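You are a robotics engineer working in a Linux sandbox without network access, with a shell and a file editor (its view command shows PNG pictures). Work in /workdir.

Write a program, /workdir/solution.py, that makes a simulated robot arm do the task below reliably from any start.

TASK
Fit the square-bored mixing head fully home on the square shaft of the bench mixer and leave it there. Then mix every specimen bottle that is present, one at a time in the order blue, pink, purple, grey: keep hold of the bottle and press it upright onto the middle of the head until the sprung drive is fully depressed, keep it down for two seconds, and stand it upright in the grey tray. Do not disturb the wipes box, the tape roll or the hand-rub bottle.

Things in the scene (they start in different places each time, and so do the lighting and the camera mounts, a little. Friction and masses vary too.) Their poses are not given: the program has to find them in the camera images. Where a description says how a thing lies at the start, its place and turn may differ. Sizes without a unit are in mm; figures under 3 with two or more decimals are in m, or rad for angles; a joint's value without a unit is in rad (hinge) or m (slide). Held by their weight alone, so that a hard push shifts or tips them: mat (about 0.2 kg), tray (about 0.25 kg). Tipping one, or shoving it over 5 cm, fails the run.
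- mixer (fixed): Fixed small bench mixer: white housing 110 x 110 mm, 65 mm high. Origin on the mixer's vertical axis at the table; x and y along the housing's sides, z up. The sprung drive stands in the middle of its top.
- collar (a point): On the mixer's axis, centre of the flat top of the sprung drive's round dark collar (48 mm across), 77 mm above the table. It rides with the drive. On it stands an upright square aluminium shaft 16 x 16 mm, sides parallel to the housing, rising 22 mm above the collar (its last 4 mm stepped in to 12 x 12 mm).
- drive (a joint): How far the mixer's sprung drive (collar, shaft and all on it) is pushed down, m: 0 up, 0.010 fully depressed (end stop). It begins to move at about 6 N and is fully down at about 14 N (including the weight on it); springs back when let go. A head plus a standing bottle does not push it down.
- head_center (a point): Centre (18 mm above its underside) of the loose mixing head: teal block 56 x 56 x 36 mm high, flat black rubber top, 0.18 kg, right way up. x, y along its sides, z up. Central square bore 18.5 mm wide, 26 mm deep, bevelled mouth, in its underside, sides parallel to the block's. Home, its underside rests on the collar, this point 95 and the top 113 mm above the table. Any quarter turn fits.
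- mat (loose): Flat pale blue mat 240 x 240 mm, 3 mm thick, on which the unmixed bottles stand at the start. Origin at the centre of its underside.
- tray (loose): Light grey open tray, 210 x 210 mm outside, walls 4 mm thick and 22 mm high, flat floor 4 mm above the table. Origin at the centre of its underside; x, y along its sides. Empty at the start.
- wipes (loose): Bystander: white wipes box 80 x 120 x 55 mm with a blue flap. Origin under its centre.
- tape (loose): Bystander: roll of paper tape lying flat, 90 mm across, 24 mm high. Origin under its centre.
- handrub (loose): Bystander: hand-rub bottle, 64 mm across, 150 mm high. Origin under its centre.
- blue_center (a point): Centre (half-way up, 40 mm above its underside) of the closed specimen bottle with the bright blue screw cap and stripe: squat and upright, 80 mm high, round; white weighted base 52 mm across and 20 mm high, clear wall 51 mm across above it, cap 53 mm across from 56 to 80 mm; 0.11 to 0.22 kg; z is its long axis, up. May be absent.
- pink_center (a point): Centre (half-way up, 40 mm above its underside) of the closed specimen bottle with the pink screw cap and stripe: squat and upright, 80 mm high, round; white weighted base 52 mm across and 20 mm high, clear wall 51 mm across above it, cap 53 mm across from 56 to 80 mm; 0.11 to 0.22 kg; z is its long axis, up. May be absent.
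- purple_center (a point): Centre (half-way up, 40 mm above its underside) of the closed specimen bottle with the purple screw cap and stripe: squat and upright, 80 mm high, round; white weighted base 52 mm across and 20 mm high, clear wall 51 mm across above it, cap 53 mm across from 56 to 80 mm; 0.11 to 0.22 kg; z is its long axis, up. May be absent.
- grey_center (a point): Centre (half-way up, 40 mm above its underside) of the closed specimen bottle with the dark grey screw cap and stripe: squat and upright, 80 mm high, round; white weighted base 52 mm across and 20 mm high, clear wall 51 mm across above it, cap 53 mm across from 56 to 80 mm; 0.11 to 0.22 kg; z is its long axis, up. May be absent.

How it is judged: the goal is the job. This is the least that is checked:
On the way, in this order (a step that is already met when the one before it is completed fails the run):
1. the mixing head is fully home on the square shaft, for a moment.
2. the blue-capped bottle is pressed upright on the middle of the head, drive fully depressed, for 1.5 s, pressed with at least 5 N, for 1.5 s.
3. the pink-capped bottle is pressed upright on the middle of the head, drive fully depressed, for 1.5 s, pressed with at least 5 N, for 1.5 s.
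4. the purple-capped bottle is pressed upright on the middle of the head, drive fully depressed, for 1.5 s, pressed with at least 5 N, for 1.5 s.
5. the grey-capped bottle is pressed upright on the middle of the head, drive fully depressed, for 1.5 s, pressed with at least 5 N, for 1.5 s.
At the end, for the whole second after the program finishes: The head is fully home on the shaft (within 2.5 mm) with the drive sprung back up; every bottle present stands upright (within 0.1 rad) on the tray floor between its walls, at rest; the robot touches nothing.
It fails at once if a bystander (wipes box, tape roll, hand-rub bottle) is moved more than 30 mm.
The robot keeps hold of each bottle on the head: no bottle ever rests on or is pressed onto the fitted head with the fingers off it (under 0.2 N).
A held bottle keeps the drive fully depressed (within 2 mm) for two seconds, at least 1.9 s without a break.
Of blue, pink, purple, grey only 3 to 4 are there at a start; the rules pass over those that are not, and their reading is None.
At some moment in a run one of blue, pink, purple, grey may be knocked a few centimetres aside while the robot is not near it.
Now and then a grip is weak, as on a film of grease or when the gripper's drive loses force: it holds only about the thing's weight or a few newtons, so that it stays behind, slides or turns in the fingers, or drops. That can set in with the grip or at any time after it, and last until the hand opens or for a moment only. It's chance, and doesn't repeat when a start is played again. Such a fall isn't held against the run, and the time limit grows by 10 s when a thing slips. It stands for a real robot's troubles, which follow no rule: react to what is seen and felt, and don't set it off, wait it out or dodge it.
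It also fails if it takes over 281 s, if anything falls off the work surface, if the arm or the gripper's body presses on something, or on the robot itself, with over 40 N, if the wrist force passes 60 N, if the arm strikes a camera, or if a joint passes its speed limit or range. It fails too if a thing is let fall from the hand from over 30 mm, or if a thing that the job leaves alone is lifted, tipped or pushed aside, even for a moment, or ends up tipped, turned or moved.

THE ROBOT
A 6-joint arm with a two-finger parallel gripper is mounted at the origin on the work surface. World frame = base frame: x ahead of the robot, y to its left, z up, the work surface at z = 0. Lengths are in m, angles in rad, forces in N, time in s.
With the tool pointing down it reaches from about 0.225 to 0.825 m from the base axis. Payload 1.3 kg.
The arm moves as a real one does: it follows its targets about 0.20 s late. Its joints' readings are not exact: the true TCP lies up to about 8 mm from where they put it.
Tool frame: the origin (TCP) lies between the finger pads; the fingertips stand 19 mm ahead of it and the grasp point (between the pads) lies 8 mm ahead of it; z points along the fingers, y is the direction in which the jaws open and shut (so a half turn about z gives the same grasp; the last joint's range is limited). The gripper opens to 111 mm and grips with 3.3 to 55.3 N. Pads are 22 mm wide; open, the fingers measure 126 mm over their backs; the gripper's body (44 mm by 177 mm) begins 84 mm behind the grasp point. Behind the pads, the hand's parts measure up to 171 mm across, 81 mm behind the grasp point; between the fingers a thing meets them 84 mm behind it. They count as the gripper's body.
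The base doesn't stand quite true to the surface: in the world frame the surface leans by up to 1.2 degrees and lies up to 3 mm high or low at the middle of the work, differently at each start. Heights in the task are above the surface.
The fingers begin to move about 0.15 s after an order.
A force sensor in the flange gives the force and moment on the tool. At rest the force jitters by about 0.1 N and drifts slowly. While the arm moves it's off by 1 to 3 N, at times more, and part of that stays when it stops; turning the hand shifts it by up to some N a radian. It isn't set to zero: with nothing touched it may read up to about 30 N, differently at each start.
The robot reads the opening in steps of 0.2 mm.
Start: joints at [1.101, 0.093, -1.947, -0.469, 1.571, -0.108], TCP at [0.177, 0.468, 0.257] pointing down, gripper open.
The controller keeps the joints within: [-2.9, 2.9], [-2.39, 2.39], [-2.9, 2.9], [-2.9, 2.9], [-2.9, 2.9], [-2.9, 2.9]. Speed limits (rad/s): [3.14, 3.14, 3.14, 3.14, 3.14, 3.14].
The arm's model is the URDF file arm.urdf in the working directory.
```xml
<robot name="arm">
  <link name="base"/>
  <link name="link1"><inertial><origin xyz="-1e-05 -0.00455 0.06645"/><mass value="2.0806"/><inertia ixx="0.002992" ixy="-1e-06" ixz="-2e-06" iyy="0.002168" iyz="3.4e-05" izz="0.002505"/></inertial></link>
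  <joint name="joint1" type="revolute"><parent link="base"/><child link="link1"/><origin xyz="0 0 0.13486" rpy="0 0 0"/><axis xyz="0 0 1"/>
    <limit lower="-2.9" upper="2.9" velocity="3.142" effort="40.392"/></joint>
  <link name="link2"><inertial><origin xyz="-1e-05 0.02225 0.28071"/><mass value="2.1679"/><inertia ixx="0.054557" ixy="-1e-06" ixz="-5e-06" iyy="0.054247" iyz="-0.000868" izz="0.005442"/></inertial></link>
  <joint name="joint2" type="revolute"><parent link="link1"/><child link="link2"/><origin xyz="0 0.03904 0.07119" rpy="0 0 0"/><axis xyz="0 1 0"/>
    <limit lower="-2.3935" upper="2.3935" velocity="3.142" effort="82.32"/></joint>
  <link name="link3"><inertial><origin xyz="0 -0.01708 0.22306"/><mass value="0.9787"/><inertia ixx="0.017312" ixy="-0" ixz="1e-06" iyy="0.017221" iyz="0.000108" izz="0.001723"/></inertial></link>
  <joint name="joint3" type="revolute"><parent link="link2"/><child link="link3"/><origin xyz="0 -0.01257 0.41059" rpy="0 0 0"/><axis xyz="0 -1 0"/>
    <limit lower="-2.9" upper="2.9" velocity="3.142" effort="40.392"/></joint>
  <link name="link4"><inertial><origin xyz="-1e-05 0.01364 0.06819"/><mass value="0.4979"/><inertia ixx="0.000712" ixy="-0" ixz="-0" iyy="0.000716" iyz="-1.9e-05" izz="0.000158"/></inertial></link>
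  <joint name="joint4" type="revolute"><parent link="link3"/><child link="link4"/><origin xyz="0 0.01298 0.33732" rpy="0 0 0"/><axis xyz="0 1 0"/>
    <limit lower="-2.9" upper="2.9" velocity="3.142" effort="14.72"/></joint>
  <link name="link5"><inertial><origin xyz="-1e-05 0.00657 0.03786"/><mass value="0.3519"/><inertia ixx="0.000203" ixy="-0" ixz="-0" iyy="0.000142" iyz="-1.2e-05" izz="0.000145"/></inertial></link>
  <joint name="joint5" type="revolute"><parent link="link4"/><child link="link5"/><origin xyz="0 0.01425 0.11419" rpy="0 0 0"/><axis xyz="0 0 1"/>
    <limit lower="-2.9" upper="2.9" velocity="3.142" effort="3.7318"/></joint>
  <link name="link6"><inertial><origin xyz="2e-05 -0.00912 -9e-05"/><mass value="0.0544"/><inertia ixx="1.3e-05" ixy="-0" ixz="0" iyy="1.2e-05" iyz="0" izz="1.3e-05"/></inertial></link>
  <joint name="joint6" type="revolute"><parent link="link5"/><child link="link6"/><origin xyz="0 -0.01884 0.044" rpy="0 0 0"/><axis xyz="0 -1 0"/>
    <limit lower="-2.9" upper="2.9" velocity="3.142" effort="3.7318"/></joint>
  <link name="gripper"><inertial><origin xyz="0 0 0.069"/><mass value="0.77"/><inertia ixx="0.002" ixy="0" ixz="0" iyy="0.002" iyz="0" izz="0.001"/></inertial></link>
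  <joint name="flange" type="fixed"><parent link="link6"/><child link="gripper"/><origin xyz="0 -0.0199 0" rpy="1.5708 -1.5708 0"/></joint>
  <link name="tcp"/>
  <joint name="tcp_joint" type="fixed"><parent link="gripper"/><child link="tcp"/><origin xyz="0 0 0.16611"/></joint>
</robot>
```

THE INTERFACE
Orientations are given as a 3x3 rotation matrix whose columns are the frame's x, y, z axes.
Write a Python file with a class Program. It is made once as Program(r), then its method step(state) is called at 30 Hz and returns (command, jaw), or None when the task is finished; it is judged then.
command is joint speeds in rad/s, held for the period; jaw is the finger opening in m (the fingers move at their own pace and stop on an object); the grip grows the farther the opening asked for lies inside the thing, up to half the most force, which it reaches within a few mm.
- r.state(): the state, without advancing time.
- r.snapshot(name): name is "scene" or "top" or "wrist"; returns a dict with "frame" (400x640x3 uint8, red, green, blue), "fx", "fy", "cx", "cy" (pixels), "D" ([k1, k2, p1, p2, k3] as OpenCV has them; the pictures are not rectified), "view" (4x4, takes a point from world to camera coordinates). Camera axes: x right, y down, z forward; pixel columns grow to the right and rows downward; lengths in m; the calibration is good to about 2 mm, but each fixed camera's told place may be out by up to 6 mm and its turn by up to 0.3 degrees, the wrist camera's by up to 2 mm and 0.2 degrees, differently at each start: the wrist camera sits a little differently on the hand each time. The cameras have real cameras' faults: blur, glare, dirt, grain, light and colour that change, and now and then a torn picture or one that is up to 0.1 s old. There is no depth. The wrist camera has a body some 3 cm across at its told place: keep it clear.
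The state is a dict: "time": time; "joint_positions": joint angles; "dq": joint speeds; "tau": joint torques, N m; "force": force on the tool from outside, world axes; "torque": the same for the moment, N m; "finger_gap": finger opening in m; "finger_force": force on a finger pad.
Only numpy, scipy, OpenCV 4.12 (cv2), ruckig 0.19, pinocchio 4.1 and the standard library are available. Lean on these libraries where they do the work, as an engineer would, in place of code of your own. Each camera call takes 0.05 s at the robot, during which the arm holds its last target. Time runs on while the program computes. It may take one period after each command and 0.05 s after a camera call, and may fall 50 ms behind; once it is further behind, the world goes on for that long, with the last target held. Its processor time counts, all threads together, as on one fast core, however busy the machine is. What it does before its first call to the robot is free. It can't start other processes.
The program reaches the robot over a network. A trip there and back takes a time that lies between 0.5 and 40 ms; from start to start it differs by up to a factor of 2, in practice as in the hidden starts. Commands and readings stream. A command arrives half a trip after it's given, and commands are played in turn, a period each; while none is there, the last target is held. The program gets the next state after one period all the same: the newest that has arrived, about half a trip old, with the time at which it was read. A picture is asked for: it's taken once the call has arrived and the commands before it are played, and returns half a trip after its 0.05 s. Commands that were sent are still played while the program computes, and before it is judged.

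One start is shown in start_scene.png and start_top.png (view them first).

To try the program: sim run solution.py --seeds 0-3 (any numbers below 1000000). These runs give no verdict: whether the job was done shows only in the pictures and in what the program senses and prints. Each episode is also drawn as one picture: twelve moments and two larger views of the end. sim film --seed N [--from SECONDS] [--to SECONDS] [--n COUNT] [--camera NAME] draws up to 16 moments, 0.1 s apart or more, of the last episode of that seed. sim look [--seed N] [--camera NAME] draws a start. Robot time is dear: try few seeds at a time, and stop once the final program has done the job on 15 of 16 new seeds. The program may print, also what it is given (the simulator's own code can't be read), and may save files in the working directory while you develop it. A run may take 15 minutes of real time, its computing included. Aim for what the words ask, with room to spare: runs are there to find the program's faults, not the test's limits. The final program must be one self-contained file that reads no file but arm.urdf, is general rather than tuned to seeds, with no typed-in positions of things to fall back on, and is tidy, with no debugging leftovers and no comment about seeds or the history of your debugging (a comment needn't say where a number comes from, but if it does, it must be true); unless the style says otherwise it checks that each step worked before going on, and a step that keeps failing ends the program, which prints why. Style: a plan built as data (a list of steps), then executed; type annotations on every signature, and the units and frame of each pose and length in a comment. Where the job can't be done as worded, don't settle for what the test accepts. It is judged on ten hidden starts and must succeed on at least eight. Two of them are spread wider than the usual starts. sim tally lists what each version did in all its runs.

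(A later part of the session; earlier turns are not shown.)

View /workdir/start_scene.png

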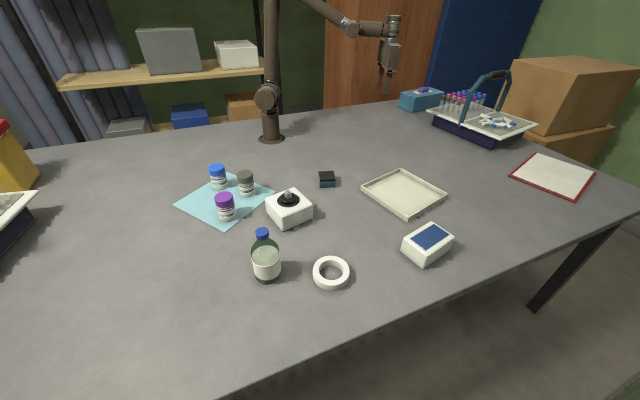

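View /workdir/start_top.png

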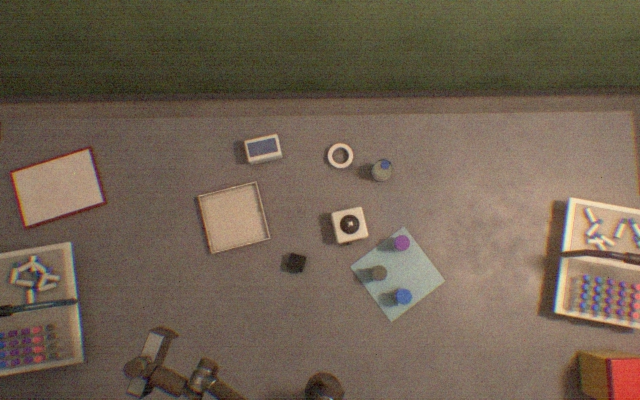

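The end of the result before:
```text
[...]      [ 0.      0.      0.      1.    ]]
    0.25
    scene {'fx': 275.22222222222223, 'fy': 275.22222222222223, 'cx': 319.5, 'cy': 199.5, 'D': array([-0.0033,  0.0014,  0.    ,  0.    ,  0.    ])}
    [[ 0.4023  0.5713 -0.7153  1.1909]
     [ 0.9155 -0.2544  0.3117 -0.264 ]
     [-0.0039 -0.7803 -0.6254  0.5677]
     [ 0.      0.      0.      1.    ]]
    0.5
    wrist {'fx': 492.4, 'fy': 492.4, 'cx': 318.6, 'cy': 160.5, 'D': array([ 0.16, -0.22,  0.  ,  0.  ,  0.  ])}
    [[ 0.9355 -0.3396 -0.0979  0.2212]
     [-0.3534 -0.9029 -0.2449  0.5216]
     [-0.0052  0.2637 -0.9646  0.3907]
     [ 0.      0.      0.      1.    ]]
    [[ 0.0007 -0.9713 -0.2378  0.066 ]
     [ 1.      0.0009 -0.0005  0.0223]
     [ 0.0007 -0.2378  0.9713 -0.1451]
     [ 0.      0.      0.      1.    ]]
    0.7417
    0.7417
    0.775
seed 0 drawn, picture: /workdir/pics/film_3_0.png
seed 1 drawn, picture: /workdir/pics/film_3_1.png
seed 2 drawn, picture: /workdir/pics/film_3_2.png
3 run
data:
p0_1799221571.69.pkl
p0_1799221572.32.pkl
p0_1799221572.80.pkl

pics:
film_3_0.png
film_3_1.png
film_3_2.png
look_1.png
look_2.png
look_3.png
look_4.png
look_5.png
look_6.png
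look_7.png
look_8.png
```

```bash
cd /workdir; cat > dev/o.py <<'E'
import pickle,glob,cv2,numpy as np
def proj(p,P):
    V=p['view']; c=P@V[:3,:3].T+V[:3,3]; x=c[...,0]/c[...,2]; y=c[...,1]/c[...,2]; r=x*x+y*y; k=1+p['D'][0]*r+p['D'][1]*r*r
    return (p['fx']*x*k+p['cx']).astype('f4'),(p['fy']*y*k+p['cy']).astype('f4')
rows=[]
for f in sorted(glob.glob('data/p0*')):
    d=pickle.load(open(f,'rb')); row=[]
    for c in('top','scene'):
        im=np.mean([p['frame'] for p in d[c]],0).astype('u1')
        X,Y=np.meshgrid(np.arange(.95,.1,-.0016),np.arange(.65,-.65,-.0016),indexing='ij')
        u,v=proj(d[c][0],np.dstack([X,Y,0*X]))
        row.append(cv2.remap(im,u,v,cv2.INTER_CUBIC)[...,::-1])
    rows.append(np.hstack(row))
cv2.imwrite('m.png',np.vstack(rows))
E
python3 dev/o.py
```

View /workdir/m.png

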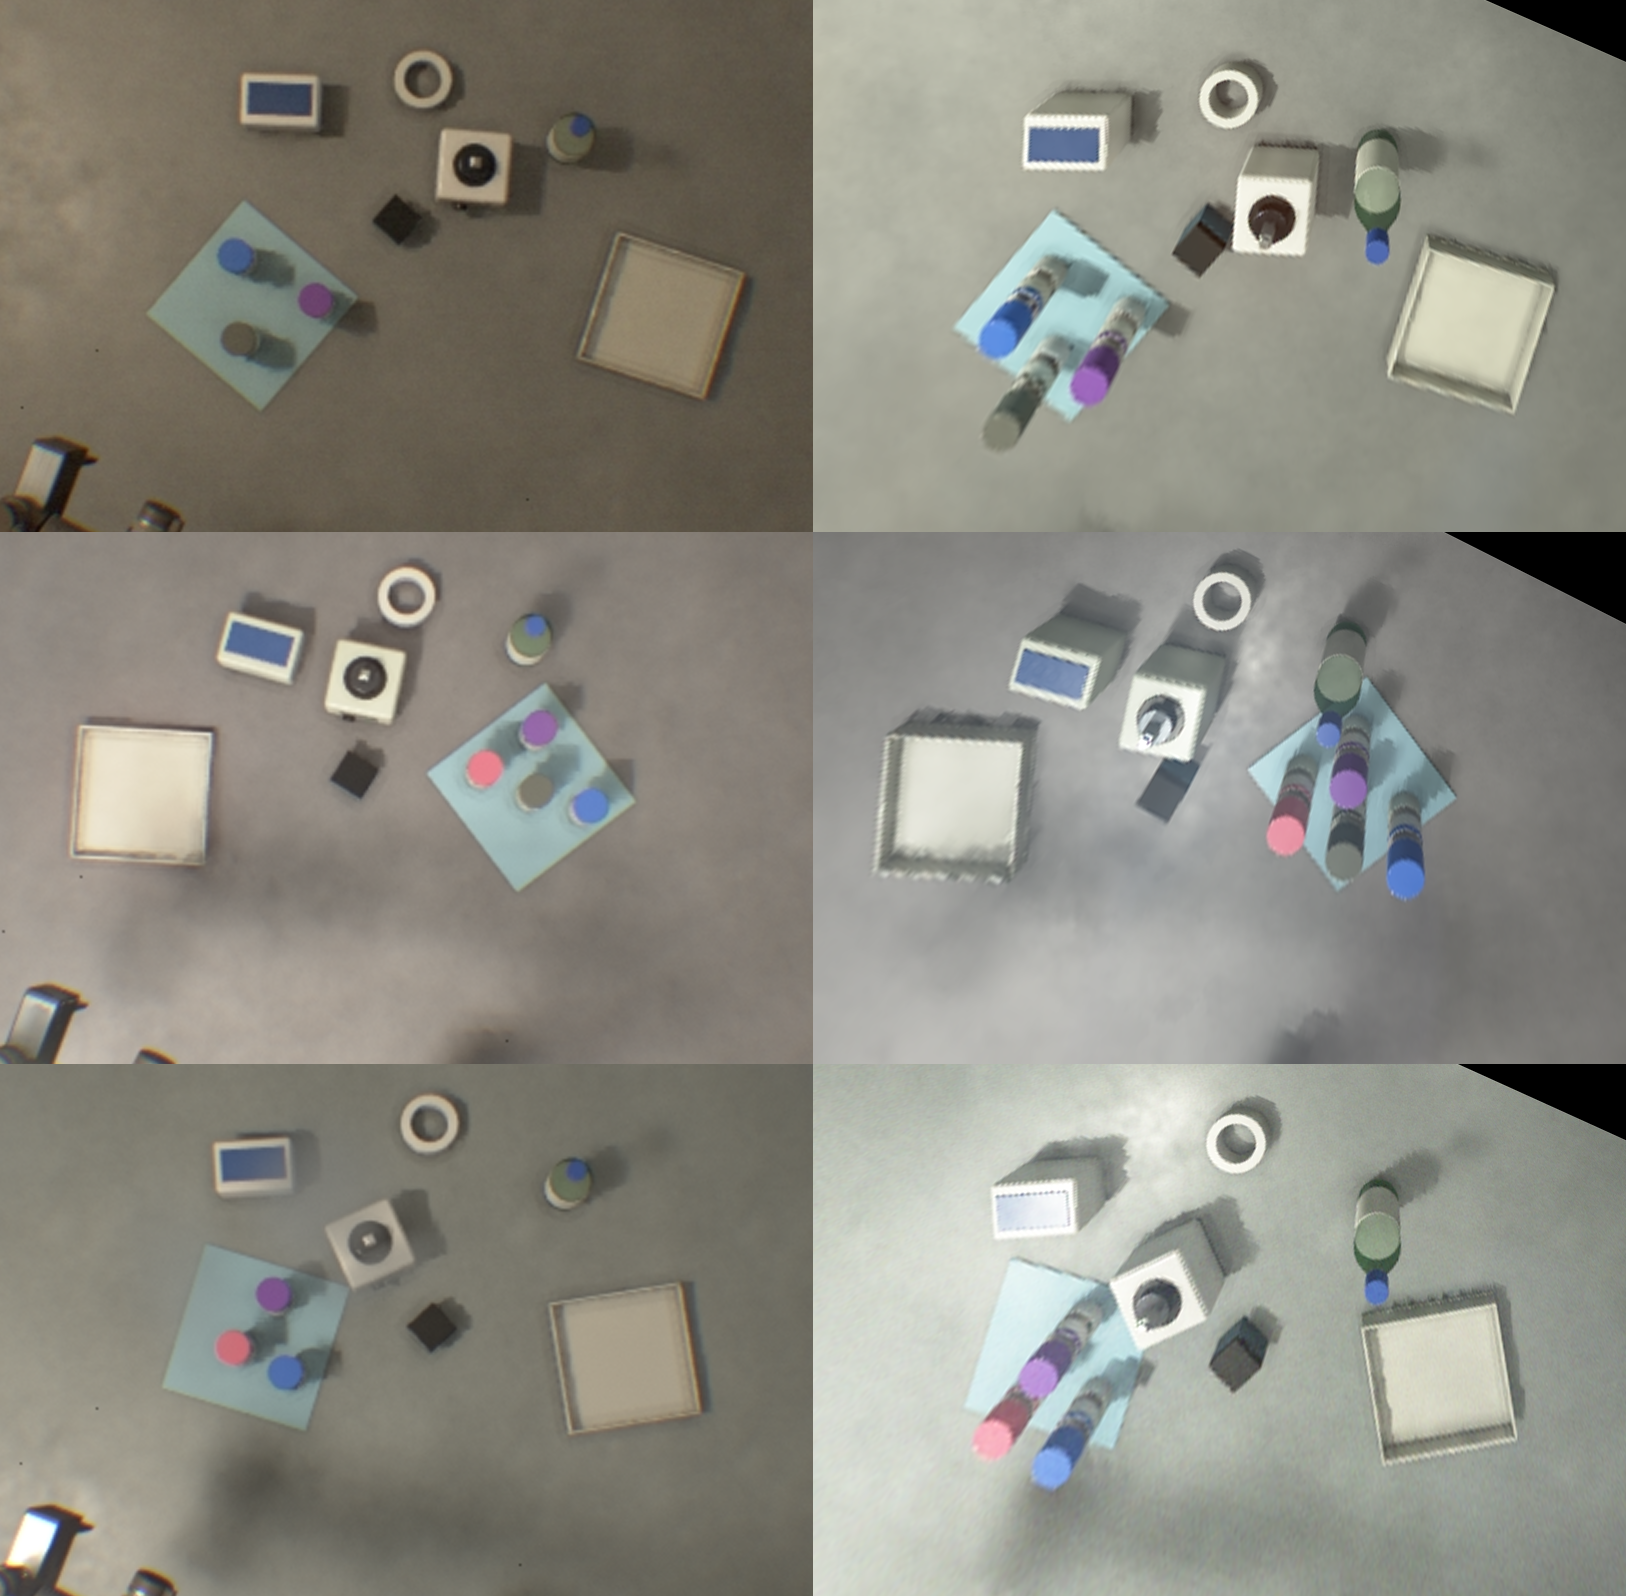

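```bash
cd /workdir; mkdir -p data/look; time (for s in $(seq 10 49); do f=$(sim look --seed $s --camera top | sed 's/picture: //'); mv $f data/look/top_$s.png; done); sim tally; python3 -c "
import cv2,numpy as np
I=[cv2.imread(f'data/look/top_{i}.png')[100:380,130:510] for i in range(10,50)]
cv2.imwrite('m.png',np.vstack([np.hstack(I[i:i+5]) for i in range(0,40,5)]))"
```

View /workdir/m.png

```text
version 1, dev/probe0.py: 3 runs, on seeds 0-2; peak wrist force 2 N, highest fall 0 mm, largest shift of a thing to be left alone 0 mm
The program as it stands hasn't run.

real	1m48.825s
user	0m1.352s
sys	0m0.317s
```

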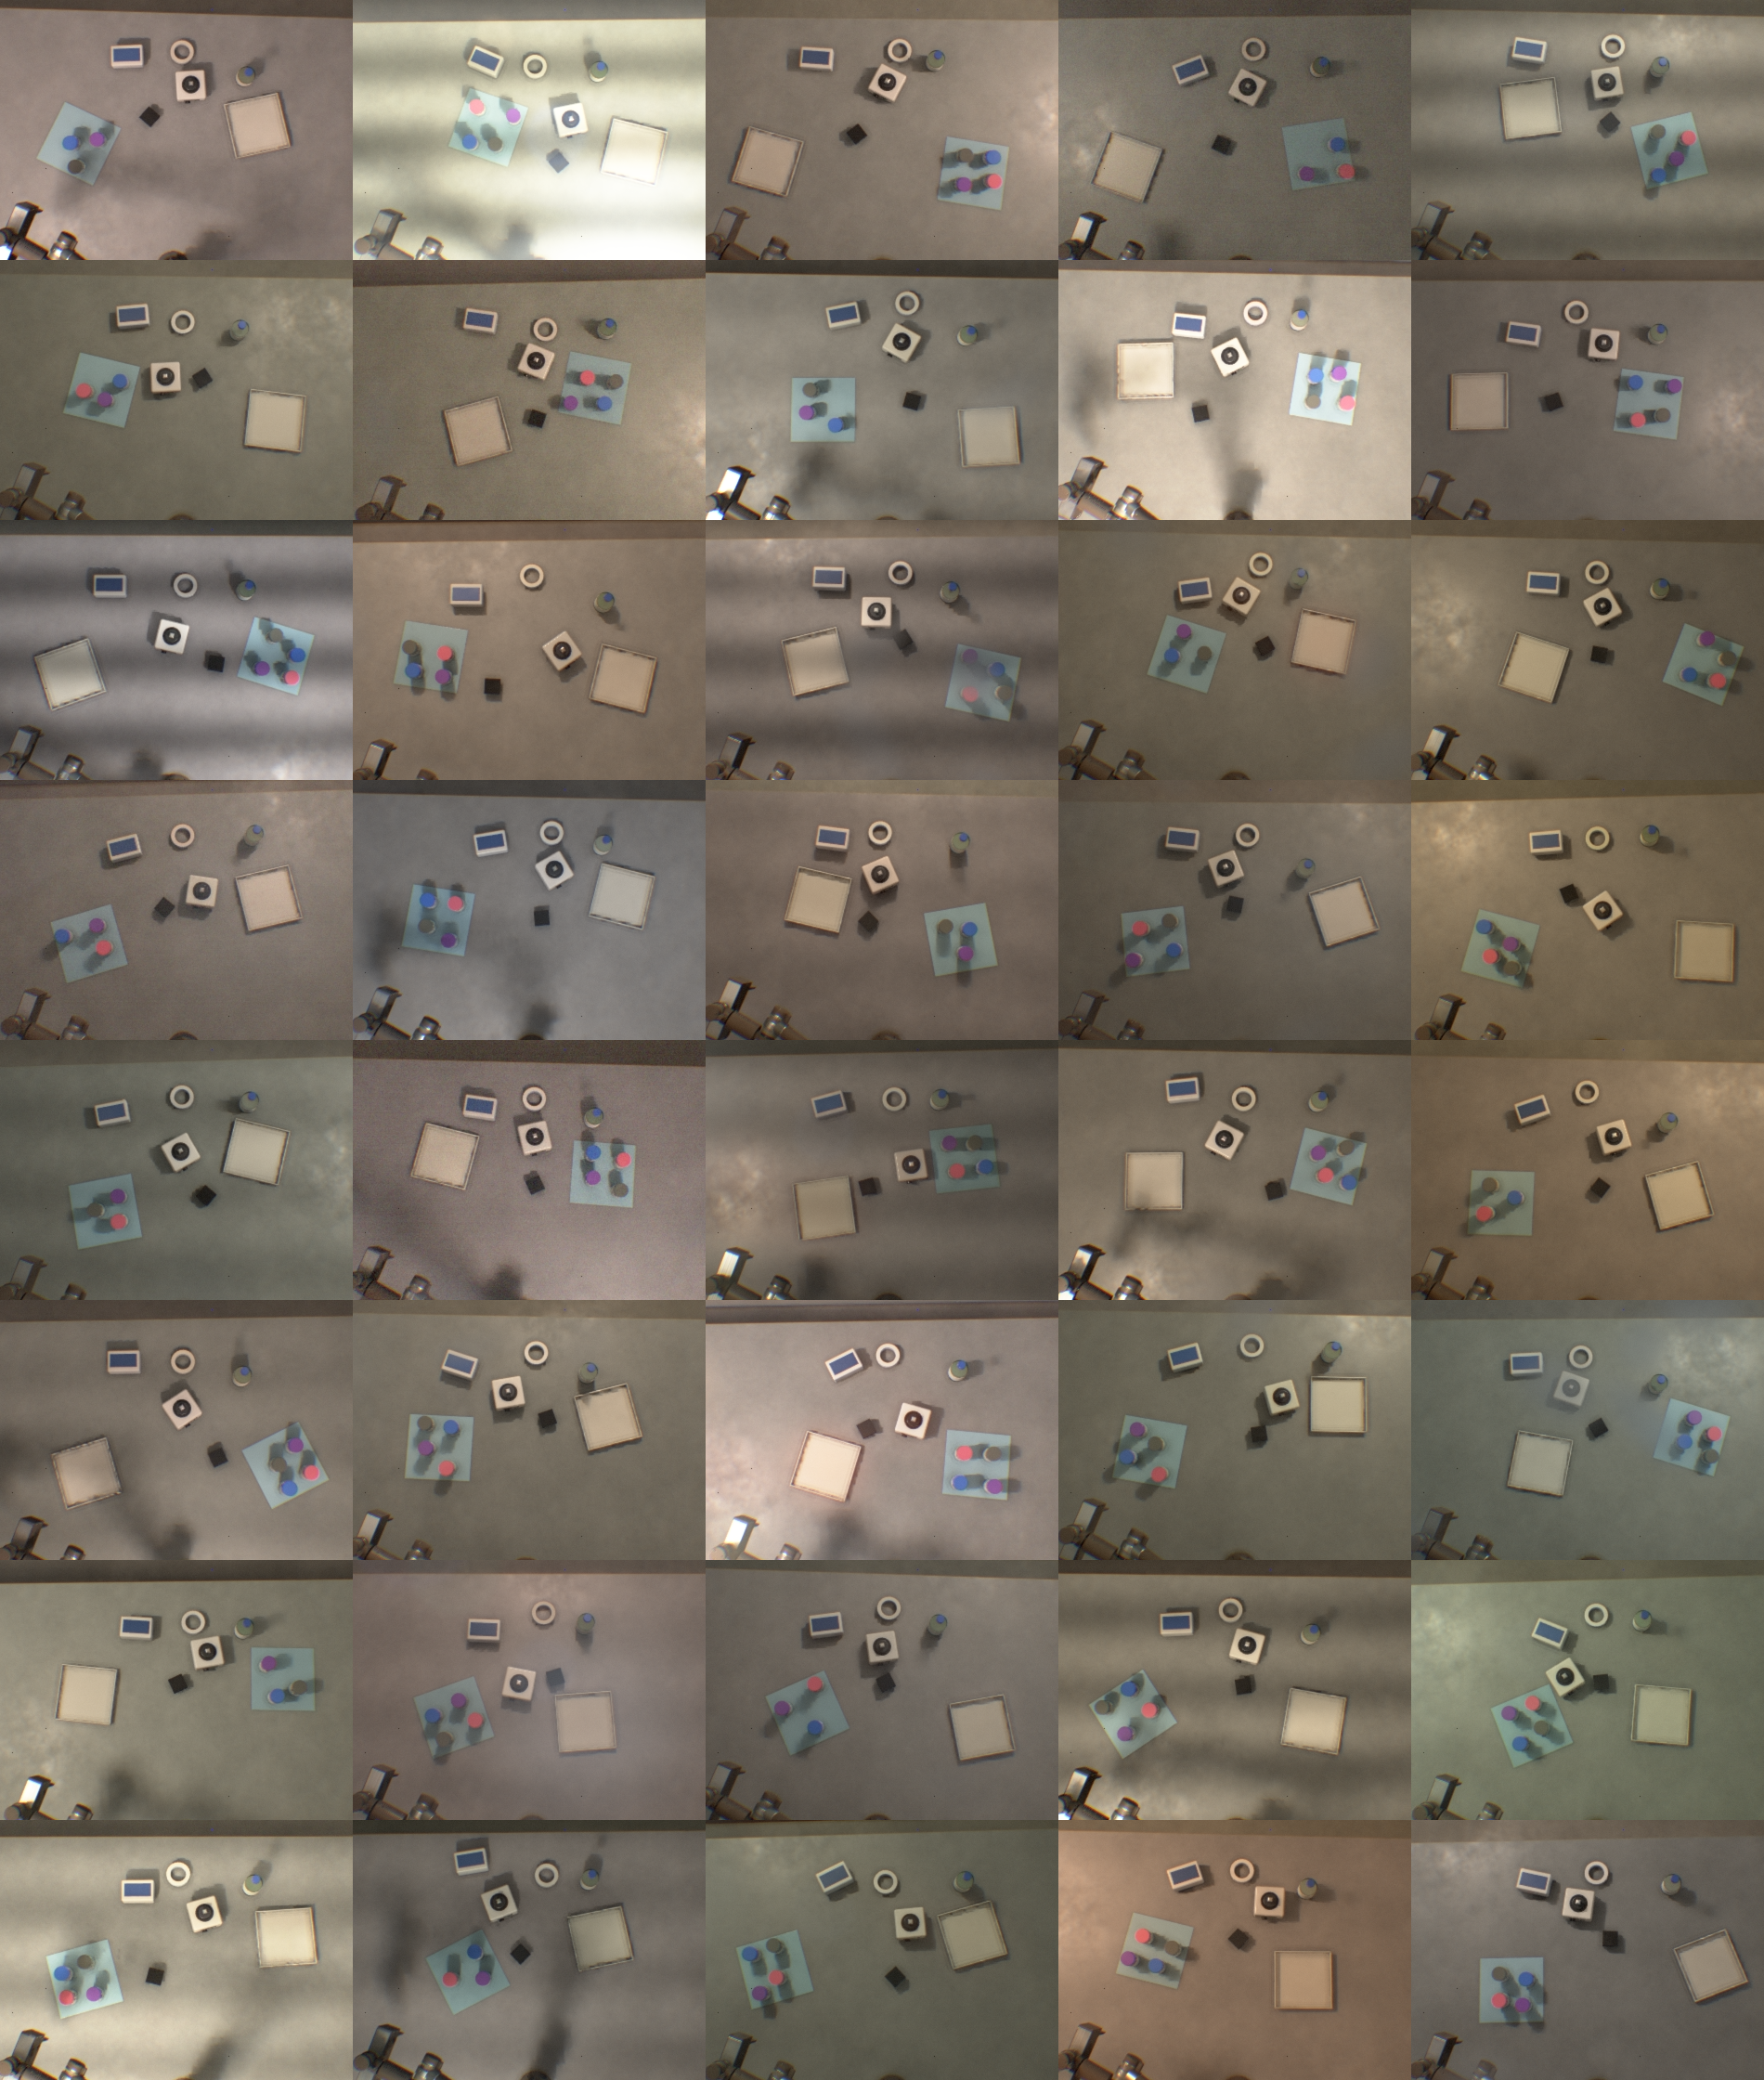

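```bash
cd /workdir; cat > dev/coarse.py <<'E'
from __future__ import annotations
import cv2, numpy as np
from dataclasses import dataclass
from typing import Callable
Array=np.ndarray
CELL=0.003
GX,GY=np.meshgrid(np.arange(0.10,1.0,CELL),np.arange(-0.75,0.75,CELL),indexing='ij')
class Picture:
    def __init__(s,shots):
        p=shots[-1]; st=np.array([q['frame'] for q in shots],np.float32)
        s.rgb=np.median(st,0) ; s.view=np.array(p['view']); s.f=np.array([p['fx'],p['fy']]); s.c=np.array([p['cx'],p['cy']]); s.D=np.array(p['D'])
    def project(s,P):
        c=P@s.view[:3,:3].T+s.view[:3,3]; n=c[...,:2]/c[...,2:]; r=(n*n).sum(-1,keepdims=True)
        return n*(1+s.D[0]*r+s.D[1]*r*r)*s.f+s.c
    def plan(s,z):
        uv=s.project(np.dstack([GX,GY,np.full_like(GX,z)])).astype('f4')
        return cv2.remap(s.rgb,uv,None,cv2.INTER_LINEAR,borderMode=cv2.BORDER_REPLICATE)
def feats(rgb):
    lg=np.log(cv2.GaussianBlur(rgb,(0,0),0.7)+8); lg-=np.median(lg[::4,::4].reshape(-1,3),0)
    L=lg.mean(2); return L, lg-L[...,None]
def match(img,draw,half,period,allowed,n=18):
    k=int(half/CELL); U,V=np.meshgrid(*[np.arange(-k,k+1)*CELL]*2,indexing='ij'); best=(-1,)
    for a in np.arange(n)*period/n:
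        t=cv2.GaussianBlur(draw(U*np.cos(a)+V*np.sin(a),V*np.cos(a)-U*np.sin(a)).astype('f4'),(0,0),0.8)
        sc=cv2.matchTemplate(cv2.copyMakeBorder(img,k,k,k,k,cv2.BORDER_REPLICATE),t,cv2.TM_CCOEFF_NORMED)*allowed
        i=np.unravel_index(sc.argmax(),sc.shape)
        if sc[i]>best[0]: best=(sc[i],GX[i],GY[i],a)
    return best
def box(u,v,a,b=None): return (abs(u)<a)&(abs(v)<(b or a))
def away(b,r): return np.hypot(GX-b[1],GY-b[2])>r
def survey(p):
    o={}; R=np.hypot(GX,GY); free=(R>0.25)&(R<0.95)&(GX>0.2)
    L,C=feats(p.plan(0.065))
    o['mixer']=match(L,lambda u,v:box(u,v,.055)-2.0*(np.hypot(u,v)<.032)+1.2*(np.hypot(u,v)<.009),.075,np.pi/2,free); free&=away(o['mixer'],.075)
    L,C=feats(p.plan(0.003))
    o['mat']=match(np.clip(-C[...,0],-.05,.15),lambda u,v:box(u,v,.12),.15,np.pi/2,free); free&=away(o['mat'],.13)
    L,C=feats(p.plan(0.02))
    o['tray']=match(np.clip(L-cv2.GaussianBlur(L,(0,0),20),-.15,.15),lambda u,v:box(u,v,.105)*1.0,.135,np.pi/2,free); free&=away(o['tray'],.12)
    L,C=feats(p.plan(0.055))
    o['wipes']=match(L,lambda u,v:box(u,v,.04,.06)-1.3*box(u,v,.025,.048),.075,np.pi,free); free&=away(o['wipes'],.07)
    L,C=feats(p.plan(0.024))
    o['tape']=match(L,lambda u,v:(np.hypot(u,v)<.045)&(np.hypot(u,v)>.029),.06,1,free,1); free&=away(o['tape'],.06)
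    L,C=feats(p.plan(0.036))
    o['head']=match(L,lambda u,v:-1.0*box(u,v,.028),.045,np.pi/2,free,9); free&=away(o['head'],.05)
    L,C=feats(p.plan(0.15))
    o['rub']=match(C[...,2]-C[...,0],lambda u,v:np.hypot(u,v)<.015,.035,1,free&away(o['mat'],.17)&away(o['wipes'],.09),1)
    return o
if __name__=='__main__':
    import pickle,glob,time
    ref=pickle.load(open(sorted(glob.glob('data/p0*'))[1],'rb'))['top'][0]; out=[]
    for s in range(10,50):
        im=cv2.imread(f'data/look/top_{s}.png'); p=Picture([dict(ref,frame=im[...,::-1])]); t=time.process_time(); o=survey(p)
        print(s,round(time.process_time()-t,2),{k:round(float(v[0]),2) for k,v in o.items()})
        for k,(h,z) in dict(mixer=(.055,.065),mat=(.12,0),tray=(.105,.02),wipes=(.05,.055),tape=(.045,.024),head=(.028,.036),rub=(.015,.15)).items():
            _,x,y,a=o[k]; P=np.array([[x+h*1.414*np.cos(a+np.pi/4+i*np.pi/2),y+h*1.414*np.sin(a+np.pi/4+i*np.pi/2),z] for i in range(4)])
            cv2.polylines(im,[p.project(P).round().astype('i4')],True,dict(mixer=(0,0,255),head=(0,255,255),rub=(255,0,255)).get(k,(0,255,0)))
        out.append(im[100:380,130:510])
    cv2.imwrite('m.png',np.vstack([np.hstack(out[i:i+5]) for i in range(0,40,5)]))
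E
python3 dev/coarse.py
```

View /workdir/m.png

```text
10 0.42 {'mixer': 0.89, 'mat': 0.85, 'tray': 0.82, 'wipes': 0.75, 'tape': 0.79, 'head': 0.94, 'rub': 0.95}
11 0.38 {'mixer': 0.87, 'mat': 0.72, 'tray': 0.66, 'wipes': 0.69, 'tape': 0.7, 'head': 0.81, 'rub': 0.94}
12 0.39 {'mixer': 0.85, 'mat': 0.69, 'tray': 0.78, 'wipes': 0.81, 'tape': 0.79, 'head': 0.93, 'rub': 0.96}
13 0.43 {'mixer': 0.9, 'mat': 0.76, 'tray': 0.64, 'wipes': 0.79, 'tape': 0.79, 'head': 0.92, 'rub': 0.92}
14 0.42 {'mixer': 0.82, 'mat': 0.76, 'tray': 0.76, 'wipes': 0.74, 'tape': 0.77, 'head': 0.88, 'rub': 0.93}
15 0.43 {'mixer': 0.84, 'mat': 0.77, 'tray': 0.84, 'wipes': 0.73, 'tape': 0.83, 'head': 0.91, 'rub': 0.96}
16 0.42 {'mixer': 0.9, 'mat': 0.71, 'tray': 0.8, 'wipes': 0.84, 'tape': 0.8, 'head': 0.94, 'rub': 0.95}
17 0.43 {'mixer': 0.9, 'mat': 0.87, 'tray': 0.83, 'wipes': 0.78, 'tape': 0.82, 'head': 0.94, 'rub': 0.96}
18 0.43 {'mixer': 0.93, 'mat': 0.72, 'tray': 0.86, 'wipes': 0.79, 'tape': 0.82, 'head': 0.94, 'rub': 0.95}
19 0.45 {'mixer': 0.89, 'mat': 0.73, 'tray': 0.9, 'wipes': 0.86, 'tape': 0.88, 'head': 0.92, 'rub': 0.96}
20 0.41 {'mixer': 0.9, 'mat': 0.76, 'tray': 0.68, 'wipes': 0.69, 'tape': 0.75, 'head': 0.92, 'rub': 0.95}
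21 0.4 {'mixer': 0.84, 'mat': 0.7, 'tray': 0.77, 'wipes': 0.53, 'tape': 0.71, 'head': 0.94, 'rub': 0.95}
22 0.42 {'mixer': 0.88, 'mat': 0.73, 'tray': 0.68, 'wipes': 0.54, 'tape': 0.72, 'head': 0.81, 'rub': 0.95}
23 0.43 {'mixer': 0.8, 'mat': 0.86, 'tray': 0.76, 'wipes': 0.67, 'tape': 0.8, 'head': 0.87, 'rub': 0.94}
24 0.41 {'mixer': 0.89, 'mat': 0.69, 'tray': 0.85, 'wipes': 0.77, 'tape': 0.85, 'head': 0.92, 'rub': 0.94}
25 0.42 {'mixer': 0.83, 'mat': 0.77, 'tray': 0.73, 'wipes': 0.72, 'tape': 0.76, 'head': 0.89, 'rub': 0.93}
26 0.42 {'mixer': 0.91, 'mat': 0.75, 'tray': 0.83, 'wipes': 0.79, 'tape': 0.88, 'head': 0.94, 'rub': 0.95}
27 0.44 {'mixer': 0.8, 'mat': 0.84, 'tray': 0.75, 'wipes': 0.74, 'tape': 0.78, 'head': 0.88, 'rub': 0.95}
28 0.42 {'mixer': 0.85, 'mat': 0.7, 'tray': 0.75, 'wipes': 0.7, 'tape': 0.78, 'head': 0.87, 'rub': 0.96}
29 0.45 {'mixer': 0.86, 'mat': 0.7, 'tray': 0.85, 'wipes': 0.62, 'tape': 0.73, 'head': 0.91, 'rub': 0.94}
30 0.42 {'mixer': 0.91, 'mat': 0.69, 'tray': 0.84, 'wipes': 0.83, 'tape': 0.79, 'head': 0.91, 'rub': 0.96}
31 0.42 {'mixer': 0.9, 'mat': 0.73, 'tray': 0.88, 'wipes': 0.8, 'tape': 0.87, 'head': 0.93, 'rub': 0.94}
32 0.41 {'mixer': 0.86, 'mat': 0.7, 'tray': 0.63, 'wipes': 0.69, 'tape': 0.81, 'head': 0.91, 'rub': 0.95}
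33 0.35 {'mixer': 0.91, 'mat': 0.69, 'tray': 0.91, 'wipes': 0.75, 'tape': 0.88, 'head': 0.91, 'rub': 0.96}
34 0.31 {'mixer': 0.81, 'mat': 0.79, 'tray': 0.73, 'wipes': 0.78, 'tape': 0.74, 'head': 0.91, 'rub': 0.95}
35 0.39 {'mixer': 0.88, 'mat': 0.68, 'tray': 0.87, 'wipes': 0.81, 'tape': 0.86, 'head': 0.92, 'rub': 0.93}
36 0.37 {'mixer': 0.83, 'mat': 0.67, 'tray': 0.83, 'wipes': 0.71, 'tape': 0.77, 'head': 0.9, 'rub': 0.96}
37 0.4 {'mixer': 0.9, 'mat': 0.67, 'tray': 0.76, 'wipes': 0.82, 'tape': 0.86, 'head': 0.87, 'rub': 0.94}
38 0.35 {'mixer': 0.82, 'mat': 0.71, 'tray': 0.8, 'wipes': 0.69, 'tape': 0.83, 'head': 0.86, 'rub': 0.93}
39 0.42 {'mixer': 0.82, 'mat': 0.66, 'tray': 0.84, 'wipes': 0.76, 'tape': 0.83, 'head': 0.92, 'rub': 0.95}
40 0.41 {'mixer': 0.88, 'mat': 0.79, 'tray': 0.74, 'wipes': 0.76, 'tape': 0.83, 'head': 0.93, 'rub': 0.96}
41 0.45 {'mixer': 0.86, 'mat': 0.71, 'tray': 0.76, 'wipes': 0.67, 'tape': 0.56, 'head': 0.88, 'rub': 0.93}
42 0.42 {'mixer': 0.81, 'mat': 0.77, 'tray': 0.71, 'wipes': 0.69, 'tape': 0.65, 'head': 0.84, 'rub': 0.96}
43 0.44 {'mixer': 0.89, 'mat': 0.74, 'tray': 0.94, 'wipes': 0.7, 'tape': 0.85, 'head': 0.91, 'rub': 0.95}
44 0.41 {'mixer': 0.83, 'mat': 0.72, 'tray': 0.83, 'wipes': 0.72, 'tape': 0.81, 'head': 0.84, 'rub': 0.96}
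45 0.42 {'mixer': 0.87, 'mat': 0.71, 'tray': 0.92, 'wipes': 0.82, 'tape': 0.84, 'head': 0.95, 'rub': 0.94}
46 0.41 {'mixer': 0.91, 'mat': 0.81, 'tray': 0.83, 'wipes': 0.75, 'tape': 0.86, 'head': 0.94, 'rub': 0.95}
47 0.44 {'mixer': 0.86, 'mat': 0.68, 'tray': 0.84, 'wipes': 0.66, 'tape': 0.77, 'head': 0.92, 'rub': 0.95}
48 0.43 {'mixer': 0.86, 'mat': 0.76, 'tray': 0.85, 'wipes': 0.72, 'tape': 0.82, 'head': 0.9, 'rub': 0.94}
49 0.44 {'mixer': 0.84, 'mat': 0.68, 'tray': 0.85, 'wipes': 0.59, 'tape': 0.81, 'head': 0.86, 'rub': 0.94}
```

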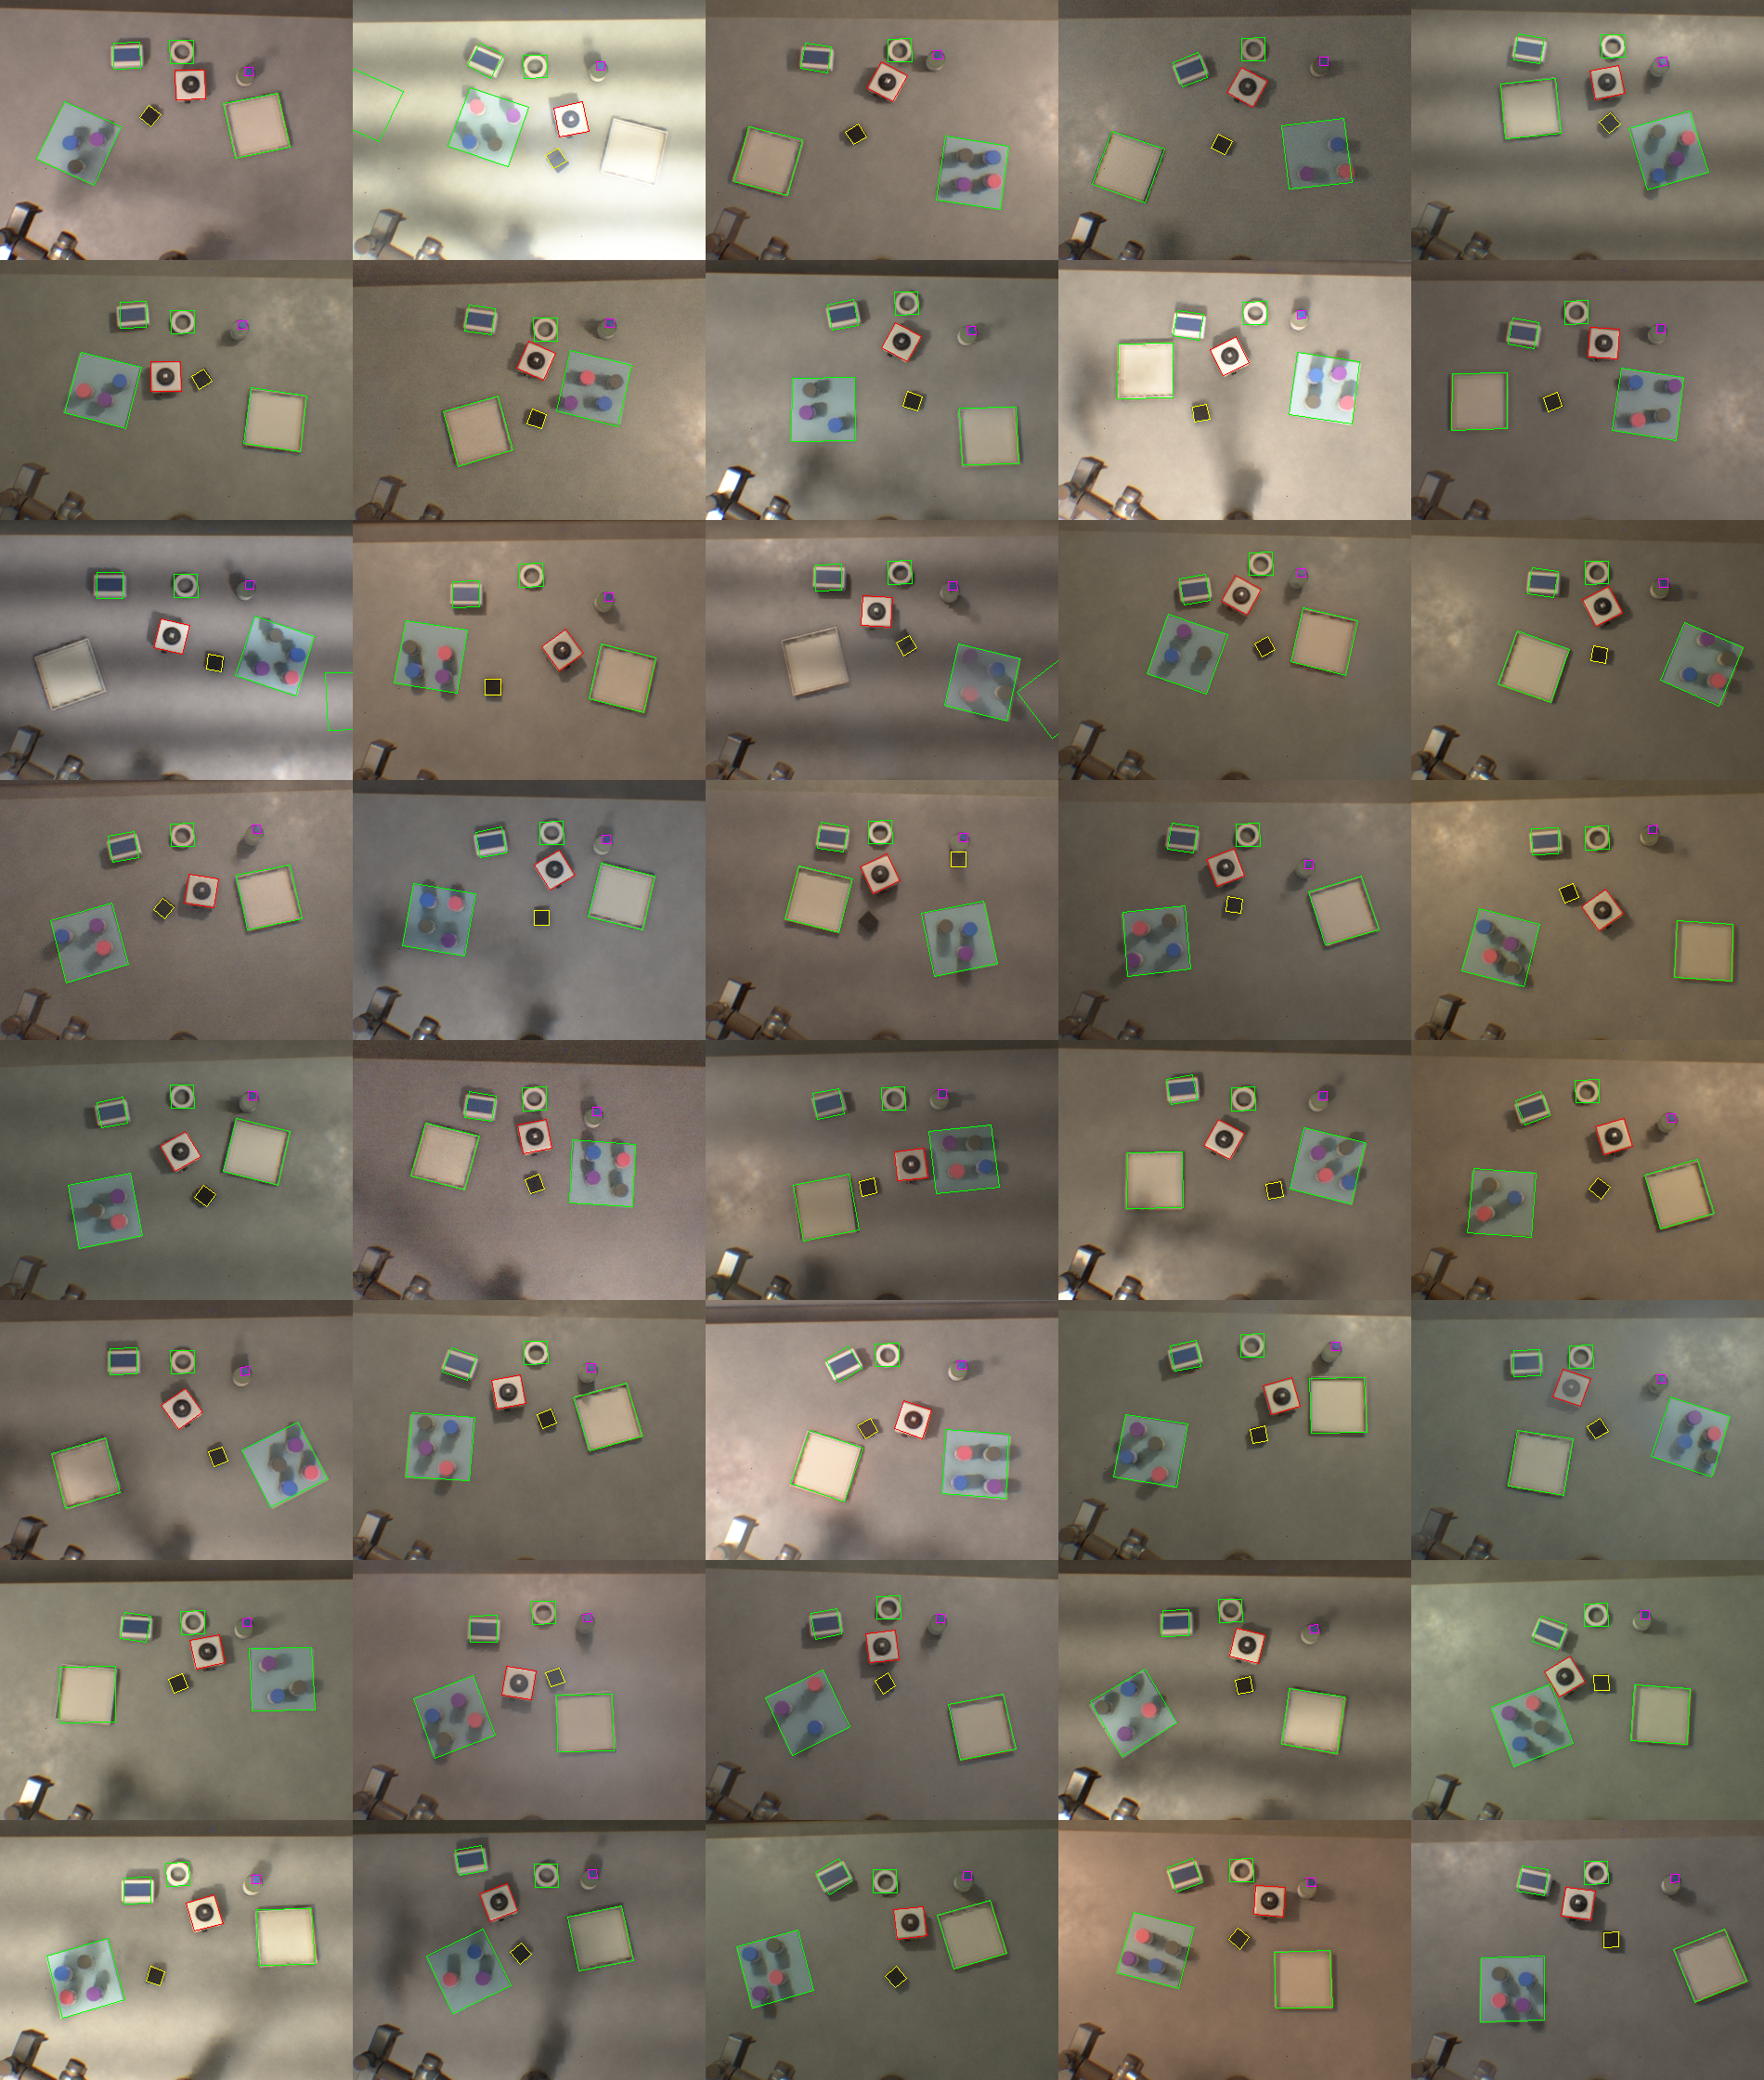

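```bash
cd /workdir; cat > dev/probe1_body.py <<'E'
import pickle, time, pinocchio as pin
from scipy.spatial.transform import Rotation
cv2.setNumThreads(1)
DT=1/30
def down(p,yaw):
    T=np.eye(4); c,s=np.cos(yaw),np.sin(yaw); T[:3,:3]=[[c,s,0],[s,-c,0],[0,0,-1]]; T[:3,3]=p; return T
class Program:
    def __init__(s,r):
        s.r=r; s.m=pin.buildModelFromUrdf('arm.urdf'); s.d=s.m.createData(); s.fid=s.m.getFrameId('tcp')
        s.st=r.state(); s.q=np.array(s.st['joint_positions']); s.jaw=0.111; s.log=[]; s.pics=[]; s.g=s.run(); s.tag=''
    def fk(s,q):
        pin.framesForwardKinematics(s.m,s.d,q); return s.d.oMf[s.fid].homogeneous
    def ik(s,T,q):
        q=q.copy()
        for _ in range(30):
            C=s.fk(q); e=np.r_[T[:3,3]-C[:3,3],pin.log3(T[:3,:3]@C[:3,:3].T)]
            if abs(e).max()<1e-6: break
            J=pin.computeFrameJacobian(s.m,s.d,q,s.fid,pin.LOCAL_WORLD_ALIGNED); q+=np.linalg.solve(J.T@J+1e-6*np.eye(6),J.T@e)
        return q
    def send(s,q):
        v=(q-s.q)/DT; s.q=q; yield v
    def wait(s,t):
        for _ in range(round(t/DT)): yield np.zeros(6)
    def move(s,p,yaw,t):
        A=s.fk(s.q); y0=np.arctan2(A[1,0],A[0,0]); n=round(t/DT); p=np.array(p)
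        for i in range(1,n+1):
            u=i/n; u=u**3*(10-15*u+6*u*u); yield from s.send(s.ik(down(A[:3,3]+(p-A[:3,3])*u,y0+(yaw-y0)*u),s.q))
    def snap(s,tag,c='wrist',n=3):
        sh=[s.r.snapshot(c) for _ in range(n)]; s.pics.append((tag,c,sh,s.r.state(),s.q.copy())); return sh
    def run(s):
        yield from s.wait(0.5)
        o=survey(Picture(s.snap('top','top',5))); print(o); s.o=o
        for k in('tray','mat','mixer','head'):
            s.tag=k; _,x,y,a=o[k]; b=np.arctan2(y,x); yaw=b if k in('tray','mat') else b+(a-b+np.pi/4)%(np.pi/2)-np.pi/4
            z=dict(tray=.25,mat=.27,mixer=.2,head=.16)[k]
            yield from s.move([x,y,.27],yaw,2); 
            if z!=.27: yield from s.move([x,y,z],yaw,1)
            yield from s.wait(1.0); s.snap(k)
            if k=='mat':
                yield from s.move([x,y,.19],yaw,1);yield from s.wait(.6); s.snap(k+'low'); yield from s.move([x,y,.27],yaw,.8)
            if k=='mixer':
                yield from s.move([x,y,.14],yaw,1);yield from s.wait(.6); s.snap(k+'low')
                yield from s.move([x,y,.14],yaw+np.pi/2,1.5);yield from s.wait(.6); s.snap(k+'low90')
                s.jaw=0.0; yield from s.wait(1.5); s.snap('shut'); s.tag='press'
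                f0=s.st['force'][2]; z=.14
                while s.st['force'][2]-f0<22 and z>.09:
                    z-=0.010*DT; yield from s.send(s.ik(down([x,y,z],yaw+np.pi/2),s.q))
                yield from s.wait(1.5); s.tag='up'
                yield from s.move([x,y,.27],yaw+np.pi/2,1.5); s.jaw=.111
    def step(s,st):
        s.st=st; v=next(s.g,None)
        s.log.append((s.tag,st,s.q.copy(),s.jaw))
        if v is None:
            pickle.dump((s.log,s.pics,s.o),open(f'data/p1_{time.time():.2f}.pkl','wb')); return None
        return v,s.jaw
E
(sed '/^if __name__/,$d' dev/coarse.py; cat dev/probe1_body.py) > dev/probe1.py; sim run dev/probe1.py --seeds 0-1
```

```text
seed 0: ran (33.82 s, 0.34 s of it while the program computed)
  peaks (forces smoothed over 0.04 s; joint_speed as a share of its limit): {'wrist_N': 34.85, 'joint_speed': 0.72}
  printed:
    {'mixer': (np.float32(0.8099863), np.float64(0.6550000000000005), np.float64(0.05700000000000072), np.float64(0.4363323129985824)), 'mat': (np.float32(0.7271538), np.float64(0.5140000000000003), np.float64(0.24000000000000088), np.float64(1.308996938995747)), 'tray': (np.float32(0.8235295), np.float64(0.4780000000000003), np.float64(-0.34499999999999964), np.float64(0.17453292519943295)), 'wipes': (np.float32(0.7894429), np.float64(0.7750000000000006), np.float64(0.24000000000000088), np.float64(0.0)), 'tape': (np.float32(0.8415516), np.float64(0.8470000000000006), np.float64(-0.035999999999999366), np.float64(0.0)), 'head': (np.float32(0.9140988), np.float64(0.5260000000000004), np.float64(-0.04199999999999937), np.float64(0.6981317007977318)), 'rub': (np.float32(0.95346314), np.float64(0.7480000000000006), np.float64(-0.25199999999999956), np.float64(0.0))}
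seed 1: ran (33.65 s, 0.34 s of it while the program computed)
  peaks (forces smoothed over 0.04 s; joint_speed as a share of its limit): {'wrist_N': 34.03, 'joint_speed': 0.61}
  printed:
    {'mixer': (np.float32(0.87842506), np.float64(0.7030000000000005), np.float64(0.06600000000000072), np.float64(1.3962634015954636)), 'mat': (np.float32(0.76414114), np.float64(0.5440000000000004), np.float64(-0.1979999999999995), np.float64(0.6108652381980153)), 'tray': (np.float32(0.88731796), np.float64(0.5290000000000004), np.float64(0.42000000000000104), np.float64(1.4835298641951802)), 'wipes': (np.float32(0.7330135), np.float64(0.7570000000000006), np.float64(0.22800000000000087), np.float64(2.792526803190927)), 'tape': (np.float32(0.8811592), np.float64(0.8410000000000006), np.float64(6.661338147750939e-16), np.float64(0.0)), 'head': (np.float32(0.9321641), np.float64(0.5620000000000004), np.float64(0.08100000000000074), np.float64(1.0471975511965976)), 'rub': (np.float32(0.9436509), np.float64(0.7660000000000006), np.float64(-0.1889999999999995), np.float64(0.0))}
seed 0 drawn, picture: /workdir/pics/film_5_0.png
seed 1 drawn, picture: /workdir/pics/film_5_1.png
2 run
```

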